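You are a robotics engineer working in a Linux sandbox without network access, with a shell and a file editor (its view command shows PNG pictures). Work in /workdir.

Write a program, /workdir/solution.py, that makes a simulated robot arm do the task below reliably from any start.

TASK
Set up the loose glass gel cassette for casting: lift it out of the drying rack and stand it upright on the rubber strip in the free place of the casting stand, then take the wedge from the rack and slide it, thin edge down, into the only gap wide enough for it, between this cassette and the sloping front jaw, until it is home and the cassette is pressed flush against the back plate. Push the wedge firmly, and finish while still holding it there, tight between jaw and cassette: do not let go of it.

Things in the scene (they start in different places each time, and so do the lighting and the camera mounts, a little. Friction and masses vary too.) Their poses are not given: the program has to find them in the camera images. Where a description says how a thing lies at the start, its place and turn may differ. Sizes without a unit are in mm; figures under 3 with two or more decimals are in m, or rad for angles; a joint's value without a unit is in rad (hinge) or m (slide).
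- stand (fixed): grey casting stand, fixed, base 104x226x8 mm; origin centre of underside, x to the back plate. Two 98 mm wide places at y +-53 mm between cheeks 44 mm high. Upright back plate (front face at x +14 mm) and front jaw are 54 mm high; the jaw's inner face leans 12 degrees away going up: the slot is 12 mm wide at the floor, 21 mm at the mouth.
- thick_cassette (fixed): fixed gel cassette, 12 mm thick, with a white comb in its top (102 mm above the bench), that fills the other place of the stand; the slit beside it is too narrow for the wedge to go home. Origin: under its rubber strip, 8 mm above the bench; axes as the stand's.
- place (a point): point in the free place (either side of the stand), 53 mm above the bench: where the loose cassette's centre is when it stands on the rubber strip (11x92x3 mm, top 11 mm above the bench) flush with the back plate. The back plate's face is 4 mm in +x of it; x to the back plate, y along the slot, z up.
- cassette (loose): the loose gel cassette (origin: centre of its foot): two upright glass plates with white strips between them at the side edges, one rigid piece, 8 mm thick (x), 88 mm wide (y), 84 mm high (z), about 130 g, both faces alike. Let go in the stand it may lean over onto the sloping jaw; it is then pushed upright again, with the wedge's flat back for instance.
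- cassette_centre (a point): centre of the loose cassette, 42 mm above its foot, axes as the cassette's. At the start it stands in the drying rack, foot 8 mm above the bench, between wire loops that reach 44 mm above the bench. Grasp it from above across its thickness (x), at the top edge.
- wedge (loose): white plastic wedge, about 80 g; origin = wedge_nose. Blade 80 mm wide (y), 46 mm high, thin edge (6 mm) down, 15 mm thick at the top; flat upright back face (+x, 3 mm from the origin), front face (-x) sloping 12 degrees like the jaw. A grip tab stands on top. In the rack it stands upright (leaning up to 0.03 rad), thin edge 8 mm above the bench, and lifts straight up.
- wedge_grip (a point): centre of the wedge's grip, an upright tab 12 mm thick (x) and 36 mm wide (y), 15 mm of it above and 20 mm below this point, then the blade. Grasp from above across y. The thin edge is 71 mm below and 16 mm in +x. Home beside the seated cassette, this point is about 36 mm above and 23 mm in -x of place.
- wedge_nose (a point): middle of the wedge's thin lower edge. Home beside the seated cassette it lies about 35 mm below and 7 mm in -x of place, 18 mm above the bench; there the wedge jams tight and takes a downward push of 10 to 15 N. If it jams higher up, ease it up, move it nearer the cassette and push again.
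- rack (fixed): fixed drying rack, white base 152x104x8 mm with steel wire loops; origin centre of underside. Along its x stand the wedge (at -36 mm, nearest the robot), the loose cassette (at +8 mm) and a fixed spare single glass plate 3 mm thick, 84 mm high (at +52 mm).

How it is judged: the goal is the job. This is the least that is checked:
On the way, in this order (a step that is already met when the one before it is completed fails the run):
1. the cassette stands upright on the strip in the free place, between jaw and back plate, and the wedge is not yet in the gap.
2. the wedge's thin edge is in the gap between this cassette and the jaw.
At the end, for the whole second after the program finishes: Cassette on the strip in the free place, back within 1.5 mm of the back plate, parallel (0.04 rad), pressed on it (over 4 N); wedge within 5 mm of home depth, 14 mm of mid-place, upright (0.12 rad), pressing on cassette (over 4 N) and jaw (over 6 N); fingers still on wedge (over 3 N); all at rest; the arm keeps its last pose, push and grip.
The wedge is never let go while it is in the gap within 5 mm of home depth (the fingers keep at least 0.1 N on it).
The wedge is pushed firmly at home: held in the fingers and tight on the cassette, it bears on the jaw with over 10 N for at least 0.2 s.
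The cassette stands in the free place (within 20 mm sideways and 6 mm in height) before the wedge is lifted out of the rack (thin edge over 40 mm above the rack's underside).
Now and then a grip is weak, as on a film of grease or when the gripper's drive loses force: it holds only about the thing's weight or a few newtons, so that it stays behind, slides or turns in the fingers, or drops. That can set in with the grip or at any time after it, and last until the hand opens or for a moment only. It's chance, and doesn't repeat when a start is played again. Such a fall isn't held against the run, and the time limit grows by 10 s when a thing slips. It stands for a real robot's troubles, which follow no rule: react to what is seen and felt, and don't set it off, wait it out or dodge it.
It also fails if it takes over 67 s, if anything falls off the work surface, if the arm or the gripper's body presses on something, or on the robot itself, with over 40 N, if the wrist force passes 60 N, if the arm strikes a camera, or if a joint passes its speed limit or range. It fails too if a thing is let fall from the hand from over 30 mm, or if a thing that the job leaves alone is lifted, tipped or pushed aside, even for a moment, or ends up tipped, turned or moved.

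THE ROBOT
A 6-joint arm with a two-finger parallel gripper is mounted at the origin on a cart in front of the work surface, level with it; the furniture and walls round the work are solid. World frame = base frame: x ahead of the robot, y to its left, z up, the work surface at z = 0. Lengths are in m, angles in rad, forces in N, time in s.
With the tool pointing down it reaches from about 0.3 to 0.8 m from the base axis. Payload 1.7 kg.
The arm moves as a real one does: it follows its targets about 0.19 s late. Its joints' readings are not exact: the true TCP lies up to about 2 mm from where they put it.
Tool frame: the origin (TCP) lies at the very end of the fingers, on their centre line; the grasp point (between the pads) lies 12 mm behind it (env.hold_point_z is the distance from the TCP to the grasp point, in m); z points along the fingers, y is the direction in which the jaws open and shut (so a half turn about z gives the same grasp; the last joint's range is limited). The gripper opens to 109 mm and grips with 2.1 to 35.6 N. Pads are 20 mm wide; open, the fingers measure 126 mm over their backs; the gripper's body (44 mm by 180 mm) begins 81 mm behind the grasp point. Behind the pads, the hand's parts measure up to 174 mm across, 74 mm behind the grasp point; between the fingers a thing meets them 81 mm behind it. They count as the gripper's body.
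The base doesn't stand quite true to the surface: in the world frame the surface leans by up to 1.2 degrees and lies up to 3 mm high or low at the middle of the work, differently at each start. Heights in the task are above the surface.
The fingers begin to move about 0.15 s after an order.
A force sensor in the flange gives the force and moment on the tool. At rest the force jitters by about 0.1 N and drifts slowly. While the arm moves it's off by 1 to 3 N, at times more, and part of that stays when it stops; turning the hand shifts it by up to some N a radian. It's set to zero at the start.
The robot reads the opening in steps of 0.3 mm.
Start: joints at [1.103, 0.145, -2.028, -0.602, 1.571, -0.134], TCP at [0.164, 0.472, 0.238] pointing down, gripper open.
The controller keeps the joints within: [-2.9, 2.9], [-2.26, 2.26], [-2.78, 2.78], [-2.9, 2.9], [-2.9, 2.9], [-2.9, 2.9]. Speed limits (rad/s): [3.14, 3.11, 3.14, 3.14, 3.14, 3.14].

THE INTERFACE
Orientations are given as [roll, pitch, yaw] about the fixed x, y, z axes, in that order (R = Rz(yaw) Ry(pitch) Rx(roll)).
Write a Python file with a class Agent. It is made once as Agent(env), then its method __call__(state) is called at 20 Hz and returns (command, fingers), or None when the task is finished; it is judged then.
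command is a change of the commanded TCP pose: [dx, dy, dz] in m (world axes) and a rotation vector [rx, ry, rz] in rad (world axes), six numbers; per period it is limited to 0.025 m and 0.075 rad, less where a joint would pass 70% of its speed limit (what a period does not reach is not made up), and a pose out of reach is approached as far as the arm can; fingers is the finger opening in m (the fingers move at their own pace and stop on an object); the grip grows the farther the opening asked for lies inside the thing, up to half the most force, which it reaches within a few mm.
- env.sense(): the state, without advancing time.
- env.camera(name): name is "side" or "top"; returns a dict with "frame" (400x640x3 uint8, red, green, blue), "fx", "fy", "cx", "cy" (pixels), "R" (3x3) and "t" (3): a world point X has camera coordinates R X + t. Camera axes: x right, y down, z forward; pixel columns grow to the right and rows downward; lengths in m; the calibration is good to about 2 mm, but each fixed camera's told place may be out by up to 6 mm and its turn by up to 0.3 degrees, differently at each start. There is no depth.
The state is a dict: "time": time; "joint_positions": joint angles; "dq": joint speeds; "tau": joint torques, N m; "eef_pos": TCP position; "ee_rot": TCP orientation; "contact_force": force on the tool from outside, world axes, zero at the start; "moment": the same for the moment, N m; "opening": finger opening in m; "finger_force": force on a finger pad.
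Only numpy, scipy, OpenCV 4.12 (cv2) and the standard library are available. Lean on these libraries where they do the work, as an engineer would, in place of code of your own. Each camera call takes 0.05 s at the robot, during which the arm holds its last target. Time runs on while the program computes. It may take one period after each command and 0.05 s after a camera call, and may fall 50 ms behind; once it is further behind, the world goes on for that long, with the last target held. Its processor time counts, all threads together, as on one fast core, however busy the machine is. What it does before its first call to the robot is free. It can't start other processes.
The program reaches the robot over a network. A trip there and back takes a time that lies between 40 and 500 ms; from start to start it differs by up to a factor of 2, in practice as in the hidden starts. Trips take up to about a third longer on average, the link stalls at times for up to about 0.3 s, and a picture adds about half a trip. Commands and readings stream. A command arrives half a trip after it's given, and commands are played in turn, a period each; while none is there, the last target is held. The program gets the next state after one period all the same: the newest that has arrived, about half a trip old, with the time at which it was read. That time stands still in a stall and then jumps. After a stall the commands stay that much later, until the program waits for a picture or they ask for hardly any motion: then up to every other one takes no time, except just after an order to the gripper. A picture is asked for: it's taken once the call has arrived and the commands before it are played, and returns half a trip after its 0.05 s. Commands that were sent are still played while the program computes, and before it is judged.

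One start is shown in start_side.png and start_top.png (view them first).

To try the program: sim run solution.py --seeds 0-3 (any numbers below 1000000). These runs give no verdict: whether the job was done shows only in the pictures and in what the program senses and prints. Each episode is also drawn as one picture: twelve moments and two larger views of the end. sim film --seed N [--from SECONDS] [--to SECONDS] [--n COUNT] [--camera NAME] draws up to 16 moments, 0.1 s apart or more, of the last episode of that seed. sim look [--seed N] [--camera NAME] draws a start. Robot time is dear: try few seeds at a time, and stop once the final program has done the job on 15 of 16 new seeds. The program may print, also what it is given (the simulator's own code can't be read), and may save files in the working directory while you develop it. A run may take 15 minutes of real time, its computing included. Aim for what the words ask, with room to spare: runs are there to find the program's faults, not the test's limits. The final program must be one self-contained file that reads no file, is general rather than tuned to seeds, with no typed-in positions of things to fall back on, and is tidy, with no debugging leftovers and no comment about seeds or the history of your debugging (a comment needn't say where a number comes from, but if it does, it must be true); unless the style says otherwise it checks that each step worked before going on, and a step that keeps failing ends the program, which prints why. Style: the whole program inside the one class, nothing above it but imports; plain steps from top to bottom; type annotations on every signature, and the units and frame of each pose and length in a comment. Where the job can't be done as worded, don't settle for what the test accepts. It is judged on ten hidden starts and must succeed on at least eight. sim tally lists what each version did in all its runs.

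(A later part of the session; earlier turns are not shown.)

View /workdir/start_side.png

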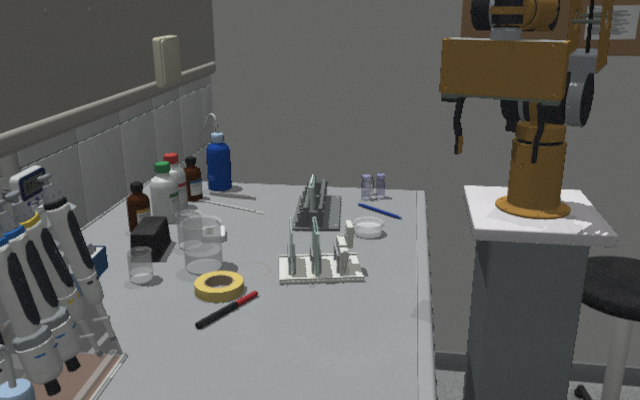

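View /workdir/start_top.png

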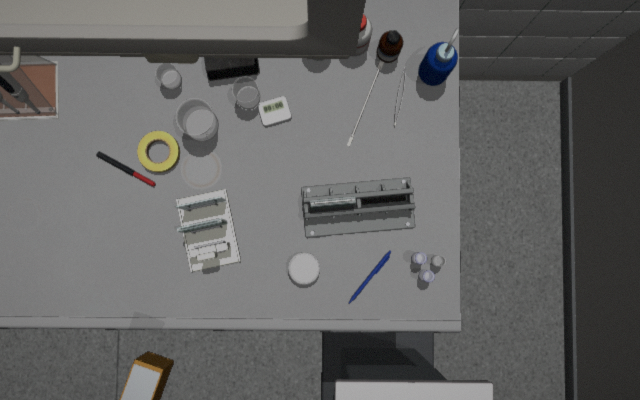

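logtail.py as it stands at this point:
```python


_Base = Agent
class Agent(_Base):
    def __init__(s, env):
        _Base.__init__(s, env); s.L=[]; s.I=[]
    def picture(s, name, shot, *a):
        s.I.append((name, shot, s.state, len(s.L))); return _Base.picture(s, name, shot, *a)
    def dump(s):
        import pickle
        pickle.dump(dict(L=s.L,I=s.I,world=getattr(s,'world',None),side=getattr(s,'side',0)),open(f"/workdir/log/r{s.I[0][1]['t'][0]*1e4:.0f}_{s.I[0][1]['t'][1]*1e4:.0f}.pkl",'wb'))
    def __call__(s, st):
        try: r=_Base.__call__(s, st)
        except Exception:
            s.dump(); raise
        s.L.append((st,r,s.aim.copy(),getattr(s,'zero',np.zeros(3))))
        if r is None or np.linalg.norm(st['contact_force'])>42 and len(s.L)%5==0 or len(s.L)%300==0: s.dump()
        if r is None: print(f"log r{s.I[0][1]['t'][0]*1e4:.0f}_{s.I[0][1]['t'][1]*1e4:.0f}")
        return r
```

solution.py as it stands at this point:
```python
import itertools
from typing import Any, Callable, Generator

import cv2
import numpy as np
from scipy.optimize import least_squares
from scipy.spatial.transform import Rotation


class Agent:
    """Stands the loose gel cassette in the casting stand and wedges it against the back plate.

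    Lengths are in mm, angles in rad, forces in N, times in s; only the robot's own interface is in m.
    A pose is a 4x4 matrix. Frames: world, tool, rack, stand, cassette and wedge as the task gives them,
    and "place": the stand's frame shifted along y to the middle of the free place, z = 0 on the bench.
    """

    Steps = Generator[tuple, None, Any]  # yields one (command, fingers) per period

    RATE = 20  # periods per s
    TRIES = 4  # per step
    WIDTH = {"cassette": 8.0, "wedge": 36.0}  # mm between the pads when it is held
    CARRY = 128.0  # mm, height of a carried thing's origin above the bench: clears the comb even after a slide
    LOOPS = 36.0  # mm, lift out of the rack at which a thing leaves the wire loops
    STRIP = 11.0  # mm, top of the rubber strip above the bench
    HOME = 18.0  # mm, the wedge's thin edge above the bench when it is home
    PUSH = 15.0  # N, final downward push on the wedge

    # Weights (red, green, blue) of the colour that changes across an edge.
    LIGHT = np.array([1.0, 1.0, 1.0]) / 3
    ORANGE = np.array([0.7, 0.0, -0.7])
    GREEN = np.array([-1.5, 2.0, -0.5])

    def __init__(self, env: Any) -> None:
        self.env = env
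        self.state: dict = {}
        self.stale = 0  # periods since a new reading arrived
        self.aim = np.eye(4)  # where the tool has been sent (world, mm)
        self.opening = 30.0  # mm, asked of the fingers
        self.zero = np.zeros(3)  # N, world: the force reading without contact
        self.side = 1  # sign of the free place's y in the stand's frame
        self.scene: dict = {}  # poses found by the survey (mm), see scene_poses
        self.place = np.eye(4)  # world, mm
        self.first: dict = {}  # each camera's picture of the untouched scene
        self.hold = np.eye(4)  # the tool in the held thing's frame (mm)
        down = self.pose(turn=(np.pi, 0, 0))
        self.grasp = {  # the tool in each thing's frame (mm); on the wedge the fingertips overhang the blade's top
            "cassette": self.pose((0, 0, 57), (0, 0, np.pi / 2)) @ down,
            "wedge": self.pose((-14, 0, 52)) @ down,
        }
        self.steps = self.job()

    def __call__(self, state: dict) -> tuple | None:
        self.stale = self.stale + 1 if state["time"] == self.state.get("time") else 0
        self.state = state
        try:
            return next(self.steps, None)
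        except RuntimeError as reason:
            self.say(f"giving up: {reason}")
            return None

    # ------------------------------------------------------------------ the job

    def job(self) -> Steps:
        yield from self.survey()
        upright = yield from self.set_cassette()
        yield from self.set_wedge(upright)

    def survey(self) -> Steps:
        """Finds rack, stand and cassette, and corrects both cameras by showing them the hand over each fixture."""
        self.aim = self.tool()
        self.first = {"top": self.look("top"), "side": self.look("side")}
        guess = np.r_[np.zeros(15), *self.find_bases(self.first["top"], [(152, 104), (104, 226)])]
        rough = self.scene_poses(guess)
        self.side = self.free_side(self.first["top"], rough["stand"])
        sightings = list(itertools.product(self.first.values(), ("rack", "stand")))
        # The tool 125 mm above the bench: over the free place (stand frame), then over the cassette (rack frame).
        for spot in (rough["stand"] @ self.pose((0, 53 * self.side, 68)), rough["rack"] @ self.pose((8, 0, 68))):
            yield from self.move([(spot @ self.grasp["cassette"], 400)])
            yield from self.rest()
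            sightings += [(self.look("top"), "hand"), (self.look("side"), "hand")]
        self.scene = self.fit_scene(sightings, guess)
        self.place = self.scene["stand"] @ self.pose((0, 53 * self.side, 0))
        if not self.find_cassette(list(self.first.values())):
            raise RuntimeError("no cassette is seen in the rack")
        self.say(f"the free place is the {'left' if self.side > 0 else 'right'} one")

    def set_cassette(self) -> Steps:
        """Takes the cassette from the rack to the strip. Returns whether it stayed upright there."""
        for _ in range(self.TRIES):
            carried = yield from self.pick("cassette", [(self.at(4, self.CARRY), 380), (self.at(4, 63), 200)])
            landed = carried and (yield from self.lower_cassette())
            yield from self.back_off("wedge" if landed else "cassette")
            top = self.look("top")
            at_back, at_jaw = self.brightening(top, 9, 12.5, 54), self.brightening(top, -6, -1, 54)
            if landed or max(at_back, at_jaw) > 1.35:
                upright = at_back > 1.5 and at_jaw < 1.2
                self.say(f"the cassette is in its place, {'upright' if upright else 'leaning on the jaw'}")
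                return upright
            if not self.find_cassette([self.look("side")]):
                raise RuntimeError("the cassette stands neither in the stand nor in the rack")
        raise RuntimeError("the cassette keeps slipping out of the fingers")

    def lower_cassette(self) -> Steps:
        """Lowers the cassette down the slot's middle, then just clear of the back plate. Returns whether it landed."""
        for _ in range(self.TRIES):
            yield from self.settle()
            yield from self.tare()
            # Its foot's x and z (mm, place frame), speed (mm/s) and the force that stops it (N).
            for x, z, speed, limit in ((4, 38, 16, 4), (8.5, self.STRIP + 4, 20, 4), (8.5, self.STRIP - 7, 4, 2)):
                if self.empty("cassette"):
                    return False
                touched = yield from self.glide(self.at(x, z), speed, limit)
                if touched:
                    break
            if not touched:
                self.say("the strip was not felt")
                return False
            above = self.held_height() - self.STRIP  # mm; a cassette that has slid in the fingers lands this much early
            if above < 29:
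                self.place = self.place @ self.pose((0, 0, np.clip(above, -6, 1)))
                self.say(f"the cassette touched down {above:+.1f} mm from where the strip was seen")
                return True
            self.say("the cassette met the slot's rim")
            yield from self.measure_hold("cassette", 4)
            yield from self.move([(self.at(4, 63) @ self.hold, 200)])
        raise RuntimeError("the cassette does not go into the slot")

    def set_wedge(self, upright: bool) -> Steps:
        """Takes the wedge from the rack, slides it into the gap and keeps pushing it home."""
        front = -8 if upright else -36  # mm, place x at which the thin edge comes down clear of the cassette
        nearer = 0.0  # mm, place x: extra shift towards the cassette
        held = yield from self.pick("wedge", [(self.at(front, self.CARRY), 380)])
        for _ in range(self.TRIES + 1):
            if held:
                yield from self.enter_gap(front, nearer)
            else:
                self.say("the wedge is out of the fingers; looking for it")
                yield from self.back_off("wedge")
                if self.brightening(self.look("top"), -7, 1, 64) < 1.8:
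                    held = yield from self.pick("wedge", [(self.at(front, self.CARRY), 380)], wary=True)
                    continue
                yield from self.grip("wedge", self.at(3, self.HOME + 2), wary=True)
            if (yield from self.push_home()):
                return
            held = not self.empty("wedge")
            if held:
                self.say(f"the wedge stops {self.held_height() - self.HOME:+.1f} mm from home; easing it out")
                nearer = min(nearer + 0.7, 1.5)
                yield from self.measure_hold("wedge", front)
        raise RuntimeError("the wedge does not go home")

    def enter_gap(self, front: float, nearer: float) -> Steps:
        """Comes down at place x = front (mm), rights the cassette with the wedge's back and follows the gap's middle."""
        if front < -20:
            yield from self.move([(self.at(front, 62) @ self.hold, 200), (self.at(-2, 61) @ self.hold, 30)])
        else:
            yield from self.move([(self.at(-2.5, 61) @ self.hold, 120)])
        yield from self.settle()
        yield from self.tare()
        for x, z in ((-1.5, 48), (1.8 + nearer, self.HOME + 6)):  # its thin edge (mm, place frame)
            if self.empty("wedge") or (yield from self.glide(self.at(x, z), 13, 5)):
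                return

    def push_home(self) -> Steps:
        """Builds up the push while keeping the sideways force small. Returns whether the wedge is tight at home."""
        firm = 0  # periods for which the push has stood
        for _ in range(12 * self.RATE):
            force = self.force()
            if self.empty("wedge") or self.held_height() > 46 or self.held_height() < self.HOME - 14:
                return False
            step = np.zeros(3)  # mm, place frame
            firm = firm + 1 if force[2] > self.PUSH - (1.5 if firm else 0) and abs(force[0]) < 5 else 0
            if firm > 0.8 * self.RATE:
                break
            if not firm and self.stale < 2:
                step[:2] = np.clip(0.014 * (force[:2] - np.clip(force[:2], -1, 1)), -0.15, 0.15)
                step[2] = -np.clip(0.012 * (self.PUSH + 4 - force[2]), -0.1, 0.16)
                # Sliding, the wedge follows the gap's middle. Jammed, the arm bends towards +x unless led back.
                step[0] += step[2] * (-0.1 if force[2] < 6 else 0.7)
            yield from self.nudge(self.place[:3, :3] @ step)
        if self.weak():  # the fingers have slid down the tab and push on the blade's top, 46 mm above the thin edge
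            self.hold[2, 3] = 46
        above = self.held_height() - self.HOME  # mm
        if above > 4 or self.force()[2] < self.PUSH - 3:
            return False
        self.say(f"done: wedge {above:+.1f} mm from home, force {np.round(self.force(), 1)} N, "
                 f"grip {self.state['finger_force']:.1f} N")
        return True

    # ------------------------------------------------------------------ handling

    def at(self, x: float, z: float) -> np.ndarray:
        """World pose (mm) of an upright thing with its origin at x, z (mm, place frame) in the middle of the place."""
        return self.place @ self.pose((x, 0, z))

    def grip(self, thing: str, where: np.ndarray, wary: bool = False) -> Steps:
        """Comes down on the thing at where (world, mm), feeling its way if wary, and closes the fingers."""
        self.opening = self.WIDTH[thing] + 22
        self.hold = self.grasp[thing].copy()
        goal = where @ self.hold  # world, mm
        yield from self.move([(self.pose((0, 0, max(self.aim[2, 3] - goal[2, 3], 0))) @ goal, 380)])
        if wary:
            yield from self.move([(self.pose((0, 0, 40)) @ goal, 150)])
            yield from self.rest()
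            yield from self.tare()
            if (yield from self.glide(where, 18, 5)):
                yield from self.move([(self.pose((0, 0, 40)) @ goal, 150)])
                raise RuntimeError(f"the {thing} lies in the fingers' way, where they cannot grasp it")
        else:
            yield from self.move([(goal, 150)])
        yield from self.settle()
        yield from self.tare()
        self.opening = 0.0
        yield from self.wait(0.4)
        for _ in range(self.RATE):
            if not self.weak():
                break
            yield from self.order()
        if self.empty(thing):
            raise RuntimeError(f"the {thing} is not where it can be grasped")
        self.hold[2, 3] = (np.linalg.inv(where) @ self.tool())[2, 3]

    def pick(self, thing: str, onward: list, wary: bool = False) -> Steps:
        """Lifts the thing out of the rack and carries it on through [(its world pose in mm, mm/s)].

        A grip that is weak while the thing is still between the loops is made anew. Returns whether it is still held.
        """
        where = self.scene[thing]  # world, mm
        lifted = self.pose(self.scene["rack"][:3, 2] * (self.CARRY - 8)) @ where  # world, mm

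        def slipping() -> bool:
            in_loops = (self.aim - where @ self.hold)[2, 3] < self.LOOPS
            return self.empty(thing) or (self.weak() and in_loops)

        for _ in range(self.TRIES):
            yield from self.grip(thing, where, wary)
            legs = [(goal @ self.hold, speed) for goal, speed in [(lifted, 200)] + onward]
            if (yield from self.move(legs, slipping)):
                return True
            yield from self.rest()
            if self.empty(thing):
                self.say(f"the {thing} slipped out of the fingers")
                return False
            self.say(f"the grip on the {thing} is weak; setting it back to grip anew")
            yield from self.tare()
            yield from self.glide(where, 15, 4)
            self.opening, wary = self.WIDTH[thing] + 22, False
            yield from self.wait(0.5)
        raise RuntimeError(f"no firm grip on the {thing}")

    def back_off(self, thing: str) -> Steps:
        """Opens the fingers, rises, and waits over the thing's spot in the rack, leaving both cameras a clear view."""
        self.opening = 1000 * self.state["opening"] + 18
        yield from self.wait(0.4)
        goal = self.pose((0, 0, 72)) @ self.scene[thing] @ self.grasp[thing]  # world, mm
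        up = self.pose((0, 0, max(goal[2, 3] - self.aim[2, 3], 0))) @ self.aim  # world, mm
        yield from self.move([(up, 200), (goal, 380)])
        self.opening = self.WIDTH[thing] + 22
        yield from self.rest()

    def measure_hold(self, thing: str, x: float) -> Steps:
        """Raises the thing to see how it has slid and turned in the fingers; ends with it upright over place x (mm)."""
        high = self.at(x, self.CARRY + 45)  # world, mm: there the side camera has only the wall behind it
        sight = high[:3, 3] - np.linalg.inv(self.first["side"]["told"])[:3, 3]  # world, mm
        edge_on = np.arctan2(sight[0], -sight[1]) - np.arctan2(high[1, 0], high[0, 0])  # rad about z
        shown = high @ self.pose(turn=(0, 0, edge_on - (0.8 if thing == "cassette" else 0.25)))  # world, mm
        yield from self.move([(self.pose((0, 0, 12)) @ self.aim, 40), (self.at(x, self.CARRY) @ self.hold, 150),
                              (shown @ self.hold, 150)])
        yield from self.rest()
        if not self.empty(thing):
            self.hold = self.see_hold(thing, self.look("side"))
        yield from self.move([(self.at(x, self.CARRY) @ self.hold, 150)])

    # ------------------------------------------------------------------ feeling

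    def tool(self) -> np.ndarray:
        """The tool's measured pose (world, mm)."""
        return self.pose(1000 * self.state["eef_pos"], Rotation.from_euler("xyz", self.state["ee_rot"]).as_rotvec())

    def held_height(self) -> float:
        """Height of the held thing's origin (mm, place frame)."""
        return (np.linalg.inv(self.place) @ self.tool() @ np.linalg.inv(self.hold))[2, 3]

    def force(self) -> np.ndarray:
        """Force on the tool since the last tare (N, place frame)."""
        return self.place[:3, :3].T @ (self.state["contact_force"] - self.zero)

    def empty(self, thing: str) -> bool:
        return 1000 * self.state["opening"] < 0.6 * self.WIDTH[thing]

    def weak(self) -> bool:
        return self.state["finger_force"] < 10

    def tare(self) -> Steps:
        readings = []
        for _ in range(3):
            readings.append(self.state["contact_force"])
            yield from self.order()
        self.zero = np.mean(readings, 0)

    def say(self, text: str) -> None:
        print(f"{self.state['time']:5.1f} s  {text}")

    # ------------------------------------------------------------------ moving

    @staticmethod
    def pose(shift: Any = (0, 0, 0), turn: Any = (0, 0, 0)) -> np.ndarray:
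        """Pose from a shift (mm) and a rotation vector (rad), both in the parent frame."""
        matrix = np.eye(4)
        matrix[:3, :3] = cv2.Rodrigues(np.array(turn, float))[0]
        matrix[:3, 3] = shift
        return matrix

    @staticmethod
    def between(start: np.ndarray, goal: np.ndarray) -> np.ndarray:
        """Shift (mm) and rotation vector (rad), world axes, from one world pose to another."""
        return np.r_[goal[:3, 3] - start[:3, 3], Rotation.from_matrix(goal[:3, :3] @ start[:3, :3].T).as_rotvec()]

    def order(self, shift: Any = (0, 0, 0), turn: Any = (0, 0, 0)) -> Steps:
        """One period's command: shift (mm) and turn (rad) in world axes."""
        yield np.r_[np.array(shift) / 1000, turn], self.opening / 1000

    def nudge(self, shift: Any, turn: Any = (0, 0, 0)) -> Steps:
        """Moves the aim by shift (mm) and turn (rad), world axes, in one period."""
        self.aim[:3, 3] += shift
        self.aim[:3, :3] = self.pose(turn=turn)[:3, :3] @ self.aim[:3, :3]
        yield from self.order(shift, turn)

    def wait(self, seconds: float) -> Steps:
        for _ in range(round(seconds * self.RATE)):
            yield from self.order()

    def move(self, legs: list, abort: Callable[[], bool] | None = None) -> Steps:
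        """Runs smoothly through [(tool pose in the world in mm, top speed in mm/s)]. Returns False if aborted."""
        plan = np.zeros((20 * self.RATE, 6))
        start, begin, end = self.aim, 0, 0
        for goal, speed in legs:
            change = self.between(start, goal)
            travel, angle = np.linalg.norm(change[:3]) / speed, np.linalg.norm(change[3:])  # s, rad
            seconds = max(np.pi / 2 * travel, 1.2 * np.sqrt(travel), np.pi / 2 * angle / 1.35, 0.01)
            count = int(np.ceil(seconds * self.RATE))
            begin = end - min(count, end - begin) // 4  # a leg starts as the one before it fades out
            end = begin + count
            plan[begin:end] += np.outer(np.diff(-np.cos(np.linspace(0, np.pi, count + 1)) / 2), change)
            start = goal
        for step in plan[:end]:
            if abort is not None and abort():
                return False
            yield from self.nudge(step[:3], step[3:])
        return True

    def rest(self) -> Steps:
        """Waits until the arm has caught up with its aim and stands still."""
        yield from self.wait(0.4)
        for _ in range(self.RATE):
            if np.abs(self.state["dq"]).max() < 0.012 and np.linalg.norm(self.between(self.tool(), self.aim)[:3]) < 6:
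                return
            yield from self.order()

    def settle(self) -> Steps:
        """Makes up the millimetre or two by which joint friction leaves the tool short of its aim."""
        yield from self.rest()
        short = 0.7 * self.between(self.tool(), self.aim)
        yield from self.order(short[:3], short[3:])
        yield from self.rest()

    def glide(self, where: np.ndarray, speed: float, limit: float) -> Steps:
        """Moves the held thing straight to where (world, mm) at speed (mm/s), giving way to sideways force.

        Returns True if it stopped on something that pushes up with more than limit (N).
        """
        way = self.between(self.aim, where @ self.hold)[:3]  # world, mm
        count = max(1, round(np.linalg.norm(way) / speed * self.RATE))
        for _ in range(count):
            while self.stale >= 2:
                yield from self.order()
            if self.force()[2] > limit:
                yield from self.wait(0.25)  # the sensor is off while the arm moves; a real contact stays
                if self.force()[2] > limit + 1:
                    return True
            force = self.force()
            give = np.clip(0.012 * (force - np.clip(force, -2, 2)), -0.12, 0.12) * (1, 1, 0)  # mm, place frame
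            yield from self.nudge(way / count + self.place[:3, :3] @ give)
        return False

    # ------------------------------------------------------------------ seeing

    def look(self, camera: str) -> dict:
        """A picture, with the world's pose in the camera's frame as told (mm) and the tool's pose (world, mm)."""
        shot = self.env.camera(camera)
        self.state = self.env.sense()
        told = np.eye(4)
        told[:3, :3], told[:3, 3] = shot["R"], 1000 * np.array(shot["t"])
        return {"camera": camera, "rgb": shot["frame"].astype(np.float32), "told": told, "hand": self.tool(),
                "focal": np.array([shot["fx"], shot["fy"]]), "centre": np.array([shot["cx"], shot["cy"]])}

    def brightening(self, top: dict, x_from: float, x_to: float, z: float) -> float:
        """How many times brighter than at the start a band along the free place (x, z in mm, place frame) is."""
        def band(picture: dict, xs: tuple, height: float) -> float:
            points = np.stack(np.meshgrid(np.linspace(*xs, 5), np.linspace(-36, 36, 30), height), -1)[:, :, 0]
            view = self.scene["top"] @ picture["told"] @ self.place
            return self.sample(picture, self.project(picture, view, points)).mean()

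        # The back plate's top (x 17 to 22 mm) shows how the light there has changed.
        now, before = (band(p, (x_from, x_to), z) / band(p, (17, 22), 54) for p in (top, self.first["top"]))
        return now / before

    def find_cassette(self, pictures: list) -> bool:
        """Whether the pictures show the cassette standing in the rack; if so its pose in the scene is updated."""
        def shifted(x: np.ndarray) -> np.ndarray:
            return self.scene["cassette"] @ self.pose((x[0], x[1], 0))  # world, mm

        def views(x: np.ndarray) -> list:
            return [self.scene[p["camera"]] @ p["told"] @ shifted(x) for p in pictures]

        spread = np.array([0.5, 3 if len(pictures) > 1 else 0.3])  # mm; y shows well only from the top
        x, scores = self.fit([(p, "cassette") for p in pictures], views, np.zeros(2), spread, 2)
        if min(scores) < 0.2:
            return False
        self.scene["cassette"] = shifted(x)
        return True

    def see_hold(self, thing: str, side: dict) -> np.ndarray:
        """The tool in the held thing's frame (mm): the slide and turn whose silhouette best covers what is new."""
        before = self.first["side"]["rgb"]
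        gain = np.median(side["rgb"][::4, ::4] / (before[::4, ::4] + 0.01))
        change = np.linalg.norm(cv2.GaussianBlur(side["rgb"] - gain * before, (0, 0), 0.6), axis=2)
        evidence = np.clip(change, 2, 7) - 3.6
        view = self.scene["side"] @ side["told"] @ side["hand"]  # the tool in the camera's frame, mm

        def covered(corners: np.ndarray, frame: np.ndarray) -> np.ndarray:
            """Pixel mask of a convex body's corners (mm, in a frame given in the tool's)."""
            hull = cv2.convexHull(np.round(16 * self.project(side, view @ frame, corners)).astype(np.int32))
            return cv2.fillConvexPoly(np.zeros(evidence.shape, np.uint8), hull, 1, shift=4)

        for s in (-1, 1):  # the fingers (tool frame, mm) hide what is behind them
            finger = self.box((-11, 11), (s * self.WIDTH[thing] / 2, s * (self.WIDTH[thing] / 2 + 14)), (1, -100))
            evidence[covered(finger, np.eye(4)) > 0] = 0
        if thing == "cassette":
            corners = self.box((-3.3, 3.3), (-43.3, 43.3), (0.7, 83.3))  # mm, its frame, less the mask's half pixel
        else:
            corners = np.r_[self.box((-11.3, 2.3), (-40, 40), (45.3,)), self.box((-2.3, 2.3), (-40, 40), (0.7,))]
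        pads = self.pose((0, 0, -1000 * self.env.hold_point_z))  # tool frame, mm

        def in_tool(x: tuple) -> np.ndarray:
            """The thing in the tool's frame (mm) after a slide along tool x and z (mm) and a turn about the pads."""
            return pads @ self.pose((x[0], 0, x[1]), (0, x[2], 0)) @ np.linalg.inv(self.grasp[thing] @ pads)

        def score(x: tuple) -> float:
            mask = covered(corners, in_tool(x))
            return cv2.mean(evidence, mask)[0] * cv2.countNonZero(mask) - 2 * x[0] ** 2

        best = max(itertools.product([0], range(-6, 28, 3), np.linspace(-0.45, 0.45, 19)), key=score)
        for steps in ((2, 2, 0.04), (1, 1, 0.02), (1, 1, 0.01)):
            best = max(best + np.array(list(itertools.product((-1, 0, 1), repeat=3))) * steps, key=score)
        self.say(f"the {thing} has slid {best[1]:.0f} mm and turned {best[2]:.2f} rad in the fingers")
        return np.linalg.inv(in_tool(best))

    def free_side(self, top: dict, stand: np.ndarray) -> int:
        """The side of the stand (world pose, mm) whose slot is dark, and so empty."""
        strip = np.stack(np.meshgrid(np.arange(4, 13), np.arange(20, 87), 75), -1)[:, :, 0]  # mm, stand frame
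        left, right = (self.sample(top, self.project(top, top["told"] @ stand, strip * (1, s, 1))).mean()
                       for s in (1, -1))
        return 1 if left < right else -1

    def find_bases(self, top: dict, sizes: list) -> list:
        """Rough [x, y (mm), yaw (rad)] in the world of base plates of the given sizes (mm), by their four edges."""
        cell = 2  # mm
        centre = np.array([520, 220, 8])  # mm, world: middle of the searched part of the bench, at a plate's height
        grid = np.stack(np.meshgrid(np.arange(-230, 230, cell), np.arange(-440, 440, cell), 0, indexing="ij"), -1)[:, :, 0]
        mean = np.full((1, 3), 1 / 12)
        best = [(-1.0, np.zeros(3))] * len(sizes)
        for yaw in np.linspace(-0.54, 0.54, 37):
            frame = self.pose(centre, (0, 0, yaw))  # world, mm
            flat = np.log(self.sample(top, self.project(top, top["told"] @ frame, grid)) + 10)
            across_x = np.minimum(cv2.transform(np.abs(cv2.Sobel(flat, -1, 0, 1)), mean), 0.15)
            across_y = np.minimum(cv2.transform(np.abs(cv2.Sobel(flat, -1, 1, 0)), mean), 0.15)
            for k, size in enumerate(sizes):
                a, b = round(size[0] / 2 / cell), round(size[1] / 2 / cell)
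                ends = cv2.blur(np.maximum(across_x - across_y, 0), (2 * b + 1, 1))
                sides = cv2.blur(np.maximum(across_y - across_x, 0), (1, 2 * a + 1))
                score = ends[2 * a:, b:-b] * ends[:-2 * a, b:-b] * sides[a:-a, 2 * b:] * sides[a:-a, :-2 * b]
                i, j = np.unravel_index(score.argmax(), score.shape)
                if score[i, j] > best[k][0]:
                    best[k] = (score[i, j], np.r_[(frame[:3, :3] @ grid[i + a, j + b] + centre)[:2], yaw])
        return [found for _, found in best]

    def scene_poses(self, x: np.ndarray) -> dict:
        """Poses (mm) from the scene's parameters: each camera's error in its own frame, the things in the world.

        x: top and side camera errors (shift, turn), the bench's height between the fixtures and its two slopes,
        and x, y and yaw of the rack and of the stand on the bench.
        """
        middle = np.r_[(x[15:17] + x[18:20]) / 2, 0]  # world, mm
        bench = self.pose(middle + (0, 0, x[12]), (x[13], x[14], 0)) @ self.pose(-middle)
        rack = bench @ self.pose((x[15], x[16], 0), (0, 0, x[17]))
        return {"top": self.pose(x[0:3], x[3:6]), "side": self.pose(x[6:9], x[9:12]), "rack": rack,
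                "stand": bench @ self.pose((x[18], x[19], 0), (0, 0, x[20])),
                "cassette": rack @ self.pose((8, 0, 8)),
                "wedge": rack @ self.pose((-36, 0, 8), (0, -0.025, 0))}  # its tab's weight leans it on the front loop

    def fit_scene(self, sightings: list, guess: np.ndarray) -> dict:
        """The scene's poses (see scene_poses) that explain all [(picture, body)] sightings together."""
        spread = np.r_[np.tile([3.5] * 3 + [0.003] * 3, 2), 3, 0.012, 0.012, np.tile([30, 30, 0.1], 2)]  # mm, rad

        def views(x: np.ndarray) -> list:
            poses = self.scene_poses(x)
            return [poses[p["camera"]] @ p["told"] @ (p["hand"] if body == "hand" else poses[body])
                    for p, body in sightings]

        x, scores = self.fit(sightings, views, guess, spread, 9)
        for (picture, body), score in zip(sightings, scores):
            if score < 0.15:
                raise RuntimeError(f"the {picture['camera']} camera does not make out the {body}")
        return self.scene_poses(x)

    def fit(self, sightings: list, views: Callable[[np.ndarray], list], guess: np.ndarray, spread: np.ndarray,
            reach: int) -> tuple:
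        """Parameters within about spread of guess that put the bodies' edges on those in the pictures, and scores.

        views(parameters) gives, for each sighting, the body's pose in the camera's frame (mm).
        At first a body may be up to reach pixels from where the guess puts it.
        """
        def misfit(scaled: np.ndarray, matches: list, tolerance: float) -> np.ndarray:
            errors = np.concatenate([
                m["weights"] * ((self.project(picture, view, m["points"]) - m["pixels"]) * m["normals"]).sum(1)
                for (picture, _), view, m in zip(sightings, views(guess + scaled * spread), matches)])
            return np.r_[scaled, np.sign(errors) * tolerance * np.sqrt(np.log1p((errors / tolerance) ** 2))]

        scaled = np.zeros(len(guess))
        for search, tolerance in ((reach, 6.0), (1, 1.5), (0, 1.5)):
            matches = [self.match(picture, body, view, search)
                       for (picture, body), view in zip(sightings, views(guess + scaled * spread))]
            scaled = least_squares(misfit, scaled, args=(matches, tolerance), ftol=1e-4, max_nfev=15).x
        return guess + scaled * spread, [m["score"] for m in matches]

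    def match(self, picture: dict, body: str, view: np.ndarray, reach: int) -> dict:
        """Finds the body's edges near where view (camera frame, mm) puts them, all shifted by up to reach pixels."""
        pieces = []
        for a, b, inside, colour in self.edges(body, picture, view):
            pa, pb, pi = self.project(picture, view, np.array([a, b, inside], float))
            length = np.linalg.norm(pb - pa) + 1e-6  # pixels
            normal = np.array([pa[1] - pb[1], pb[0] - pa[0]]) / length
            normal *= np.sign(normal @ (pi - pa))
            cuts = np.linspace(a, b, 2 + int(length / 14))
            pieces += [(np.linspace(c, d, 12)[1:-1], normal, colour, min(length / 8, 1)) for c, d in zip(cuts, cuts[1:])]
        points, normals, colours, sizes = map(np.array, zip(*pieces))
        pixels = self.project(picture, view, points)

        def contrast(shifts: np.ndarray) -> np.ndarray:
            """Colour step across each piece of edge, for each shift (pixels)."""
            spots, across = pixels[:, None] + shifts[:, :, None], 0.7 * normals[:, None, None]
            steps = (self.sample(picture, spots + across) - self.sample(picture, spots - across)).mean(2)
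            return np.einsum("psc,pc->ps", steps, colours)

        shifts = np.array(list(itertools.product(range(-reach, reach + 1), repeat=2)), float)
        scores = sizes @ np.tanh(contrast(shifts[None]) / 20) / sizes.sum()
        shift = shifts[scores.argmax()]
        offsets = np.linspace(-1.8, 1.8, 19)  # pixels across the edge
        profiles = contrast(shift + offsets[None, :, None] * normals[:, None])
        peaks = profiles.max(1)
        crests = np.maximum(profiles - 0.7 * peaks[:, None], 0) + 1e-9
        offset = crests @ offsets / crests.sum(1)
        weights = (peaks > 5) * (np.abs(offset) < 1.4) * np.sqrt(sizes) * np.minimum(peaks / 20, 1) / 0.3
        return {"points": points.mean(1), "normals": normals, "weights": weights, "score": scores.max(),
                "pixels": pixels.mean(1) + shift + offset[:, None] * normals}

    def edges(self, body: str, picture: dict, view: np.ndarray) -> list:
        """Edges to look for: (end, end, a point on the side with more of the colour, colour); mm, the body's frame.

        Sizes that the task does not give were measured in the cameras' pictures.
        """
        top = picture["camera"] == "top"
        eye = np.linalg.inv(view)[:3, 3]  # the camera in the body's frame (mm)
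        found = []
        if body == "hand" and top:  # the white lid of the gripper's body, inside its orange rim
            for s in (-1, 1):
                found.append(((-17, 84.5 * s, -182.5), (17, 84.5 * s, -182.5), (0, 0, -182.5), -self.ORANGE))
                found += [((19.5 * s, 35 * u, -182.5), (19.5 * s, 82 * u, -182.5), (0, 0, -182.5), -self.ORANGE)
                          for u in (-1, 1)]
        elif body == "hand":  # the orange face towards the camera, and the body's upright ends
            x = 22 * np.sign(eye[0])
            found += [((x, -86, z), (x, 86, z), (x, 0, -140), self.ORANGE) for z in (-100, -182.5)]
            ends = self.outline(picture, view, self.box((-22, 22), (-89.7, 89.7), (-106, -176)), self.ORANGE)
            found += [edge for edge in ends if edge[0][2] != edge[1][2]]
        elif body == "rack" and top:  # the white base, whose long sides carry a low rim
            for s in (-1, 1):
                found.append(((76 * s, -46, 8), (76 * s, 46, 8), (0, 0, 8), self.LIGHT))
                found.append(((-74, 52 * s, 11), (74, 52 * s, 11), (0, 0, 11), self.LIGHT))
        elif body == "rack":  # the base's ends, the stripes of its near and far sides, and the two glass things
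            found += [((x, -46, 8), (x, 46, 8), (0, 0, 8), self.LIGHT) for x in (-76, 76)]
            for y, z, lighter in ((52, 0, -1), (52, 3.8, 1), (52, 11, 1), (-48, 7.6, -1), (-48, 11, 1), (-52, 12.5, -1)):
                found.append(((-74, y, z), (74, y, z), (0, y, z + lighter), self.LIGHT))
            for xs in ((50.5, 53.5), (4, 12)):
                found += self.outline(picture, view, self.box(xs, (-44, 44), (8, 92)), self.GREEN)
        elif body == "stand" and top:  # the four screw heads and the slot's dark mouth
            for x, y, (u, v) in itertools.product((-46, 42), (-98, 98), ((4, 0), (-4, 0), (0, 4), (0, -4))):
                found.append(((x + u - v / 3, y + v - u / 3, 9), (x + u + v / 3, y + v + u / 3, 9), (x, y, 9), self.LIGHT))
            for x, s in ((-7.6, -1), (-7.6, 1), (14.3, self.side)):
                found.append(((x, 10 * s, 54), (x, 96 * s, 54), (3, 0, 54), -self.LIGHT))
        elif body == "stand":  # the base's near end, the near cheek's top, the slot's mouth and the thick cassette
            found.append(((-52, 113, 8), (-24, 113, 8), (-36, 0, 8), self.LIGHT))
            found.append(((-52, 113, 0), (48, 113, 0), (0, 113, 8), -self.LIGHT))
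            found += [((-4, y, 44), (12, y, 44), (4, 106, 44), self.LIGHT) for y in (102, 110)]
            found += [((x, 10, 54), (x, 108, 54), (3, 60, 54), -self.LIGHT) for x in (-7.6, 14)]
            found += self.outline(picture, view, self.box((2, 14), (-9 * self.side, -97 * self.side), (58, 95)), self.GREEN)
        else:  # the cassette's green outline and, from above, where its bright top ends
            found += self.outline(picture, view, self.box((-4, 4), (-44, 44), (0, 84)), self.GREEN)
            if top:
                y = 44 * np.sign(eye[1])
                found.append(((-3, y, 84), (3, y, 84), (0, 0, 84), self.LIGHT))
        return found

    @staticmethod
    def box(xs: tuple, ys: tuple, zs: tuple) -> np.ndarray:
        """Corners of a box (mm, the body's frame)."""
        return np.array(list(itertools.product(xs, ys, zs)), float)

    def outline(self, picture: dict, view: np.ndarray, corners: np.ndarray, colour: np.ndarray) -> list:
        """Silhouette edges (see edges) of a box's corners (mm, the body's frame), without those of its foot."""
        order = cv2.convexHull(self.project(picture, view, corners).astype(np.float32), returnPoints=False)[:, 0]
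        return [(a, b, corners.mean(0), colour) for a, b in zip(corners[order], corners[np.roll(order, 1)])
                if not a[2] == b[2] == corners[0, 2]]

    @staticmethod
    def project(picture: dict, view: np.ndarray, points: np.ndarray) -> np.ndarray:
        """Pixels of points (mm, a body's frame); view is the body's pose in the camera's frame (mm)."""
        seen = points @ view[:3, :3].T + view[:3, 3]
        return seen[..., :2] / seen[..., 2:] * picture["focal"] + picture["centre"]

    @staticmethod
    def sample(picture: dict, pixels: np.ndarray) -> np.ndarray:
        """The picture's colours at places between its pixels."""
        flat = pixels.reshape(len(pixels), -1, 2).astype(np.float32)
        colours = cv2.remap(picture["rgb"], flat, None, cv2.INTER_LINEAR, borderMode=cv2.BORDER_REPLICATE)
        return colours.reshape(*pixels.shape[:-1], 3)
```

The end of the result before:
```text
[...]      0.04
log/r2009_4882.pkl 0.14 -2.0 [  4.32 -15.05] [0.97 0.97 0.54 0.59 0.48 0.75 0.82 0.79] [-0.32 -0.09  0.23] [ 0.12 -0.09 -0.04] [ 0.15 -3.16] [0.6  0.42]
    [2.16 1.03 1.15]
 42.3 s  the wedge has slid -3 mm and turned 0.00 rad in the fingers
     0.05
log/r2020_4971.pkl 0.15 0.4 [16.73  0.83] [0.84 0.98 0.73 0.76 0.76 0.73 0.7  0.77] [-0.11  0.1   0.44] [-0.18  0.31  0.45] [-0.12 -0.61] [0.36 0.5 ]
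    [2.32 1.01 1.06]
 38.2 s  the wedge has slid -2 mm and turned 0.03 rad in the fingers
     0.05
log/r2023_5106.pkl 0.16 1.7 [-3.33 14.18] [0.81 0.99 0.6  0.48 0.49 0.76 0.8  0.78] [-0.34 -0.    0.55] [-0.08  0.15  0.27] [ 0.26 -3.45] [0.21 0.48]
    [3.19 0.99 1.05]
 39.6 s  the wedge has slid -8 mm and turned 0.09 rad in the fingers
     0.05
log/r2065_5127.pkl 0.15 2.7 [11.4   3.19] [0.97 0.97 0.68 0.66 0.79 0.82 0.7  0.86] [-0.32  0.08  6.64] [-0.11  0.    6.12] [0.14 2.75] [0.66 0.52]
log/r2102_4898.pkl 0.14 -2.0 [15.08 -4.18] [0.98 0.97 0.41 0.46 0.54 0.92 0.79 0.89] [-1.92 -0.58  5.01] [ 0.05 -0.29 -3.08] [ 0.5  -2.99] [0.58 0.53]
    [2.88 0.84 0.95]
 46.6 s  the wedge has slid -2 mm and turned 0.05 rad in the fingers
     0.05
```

```bash
cd /workdir; python3 - <<'E'
s=open('solution.py').read()
s=s.replace("""        if min(scores) < 0.2:
            return False""","""        if max(scores) < 0.25:
            return False""")
open('solution.py','w').write(s)
E
mkdir -p old; mv log/* old/
cat > logtail.py <<'E'


_Base = Agent
class Agent(_Base):
    def __init__(s, env):
        _Base.__init__(s, env); s.L=[]; s.I=[]; s.over=None
        class E:
            hold_point_z=env.hold_point_z
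            def camera(_, n): s.shot=env.camera(n); return s.shot
            def sense(_): return env.sense()
        s.env=E()
    def look(s, name):
        p=_Base.look(s, name); s.I.append((name, s.shot, s.state, len(s.L))); return p
    def name(s): return f"r{s.I[0][1]['t'][0]*1e4:.0f}_{s.I[0][1]['t'][1]*1e4:.0f}"
    def dump(s):
        import pickle
        pickle.dump(dict(L=s.L,I=s.I,world=s.scene,side=s.side),open(f"/workdir/log/{s.name()}.pkl",'wb'))
    def fault(s, r): return r
    def __call__(s, st):
        try: r=s.fault(_Base.__call__(s, st))
        except Exception:
            s.dump(); raise
        s.L.append((st,r,s.aim.copy(),s.zero))
        if r is None or np.linalg.norm(st['contact_force'])>42 and len(s.L)%5==0 or len(s.L)%300==0: s.dump()
        if r is None: print("log",s.name(), np.round((np.linalg.inv(s.place)@s.tool()@np.linalg.inv(s.hold))[:3,3],1))
        return r
E
cat solution.py logtail.py > dev.py; sim run dev.py --seeds 2; sim run dev.py --seeds 8-12
```

```text
seed 2: ran (38.93 s, 0.36 s of it while the program computed)
  peaks (forces smoothed over 0.04 s; joint_speed as a share of its limit): {'wrist_N': 39.26, 'joint_speed': 0.58}
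  printed:
      6.2 s  the free place is the right one
     16.1 s  the cassette touched down +3.0 mm from where the strip was seen
     20.2 s  the cassette is in its place, upright
     37.5 s  done: wedge -0.5 mm from home, force [-0.2 -1.7 17.2] N, grip 17.8 N
    log r2102_4898 [ 3.3  0.2 17.5]
seed 2 drawn, picture: /workdir/pics/film_19_2.png
1 run
seed 8: ran (34.59 s, 0.38 s of it while the program computed)
  peaks (forces smoothed over 0.04 s; joint_speed as a share of its limit): {'wrist_N': 18.6, 'joint_speed': 0.54}
  printed:
      5.5 s  the free place is the left one
     15.7 s  the cassette touched down +0.2 mm from where the strip was seen
     19.3 s  the cassette is in its place, upright
     33.2 s  done: wedge +0.0 mm from home, force [-3.7 -2.4 18.6] N, grip 17.8 N
    log r1982_4998 [ 4.   0.2 18. ]
seed 9: ran (35.24 s, 0.38 s of it while the program computed)
  peaks (forces smoothed over 0.04 s; joint_speed as a share of its limit): {'wrist_N': 23.38, 'joint_speed': 0.59}
  printed:
      6.0 s  the free place is the right one
     16.3 s  the cassette touched down +0.7 mm from where the strip was seen
     19.9 s  the cassette is in its place, upright
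     33.8 s  done: wedge +0.2 mm from home, force [-0.6 -0.1 15. ] N, grip 17.8 N
    log r2068_5057 [ 3.2 -0.1 18.2]
seed 10: ran (36.22 s, 0.4 s of it while the program computed)
  peaks (forces smoothed over 0.04 s; joint_speed as a share of its limit): {'wrist_N': 26.57, 'joint_speed': 0.55}
  printed:
      6.4 s  the free place is the left one
     16.5 s  the cassette touched down +1.7 mm from where the strip was seen
     20.2 s  the cassette is in its place, upright
     34.8 s  done: wedge -1.3 mm from home, force [ 2.9  0.1 14. ] N, grip 17.8 N
    log r1884_4892 [ 3.   0.  16.7]
seed 11: ran (36.45 s, 0.42 s of it while the program computed)
  peaks (forces smoothed over 0.04 s; joint_speed as a share of its limit): {'wrist_N': 26.47, 'joint_speed': 0.53}
  printed:
      6.0 s  the free place is the left one
     16.3 s  the cassette touched down +0.1 mm from where the strip was seen
     20.2 s  the cassette is in its place, upright
     35.0 s  done: wedge +0.3 mm from home, force [-2.2  0.1 18.7] N, grip 17.8 N
    log r1922_5145 [ 3.7 -0.3 18.3]
seed 12: ran (36.74 s, 0.41 s of it while the program computed)
  peaks (forces smoothed over 0.04 s; joint_speed as a share of its limit): {'wrist_N': 31.72, 'joint_speed': 0.58}
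  printed:
      5.8 s  the free place is the right one
     15.7 s  the cassette touched down +3.5 mm from where the strip was seen
     19.4 s  the cassette is in its place, upright
     35.4 s  done: wedge -1.5 mm from home, force [-1.4 -0.9 18.1] N, grip 17.8 N
    log r1774_5047 [ 3.9 -0.2 16.5]
seed 8 drawn, picture: /workdir/pics/film_24_8.png
seed 9 drawn, picture: /workdir/pics/film_24_9.png
seed 10 drawn, picture: /workdir/pics/film_24_10.png
seed 11 drawn, picture: /workdir/pics/film_24_11.png
seed 12 drawn, picture: /workdir/pics/film_24_12.png
5 run
```

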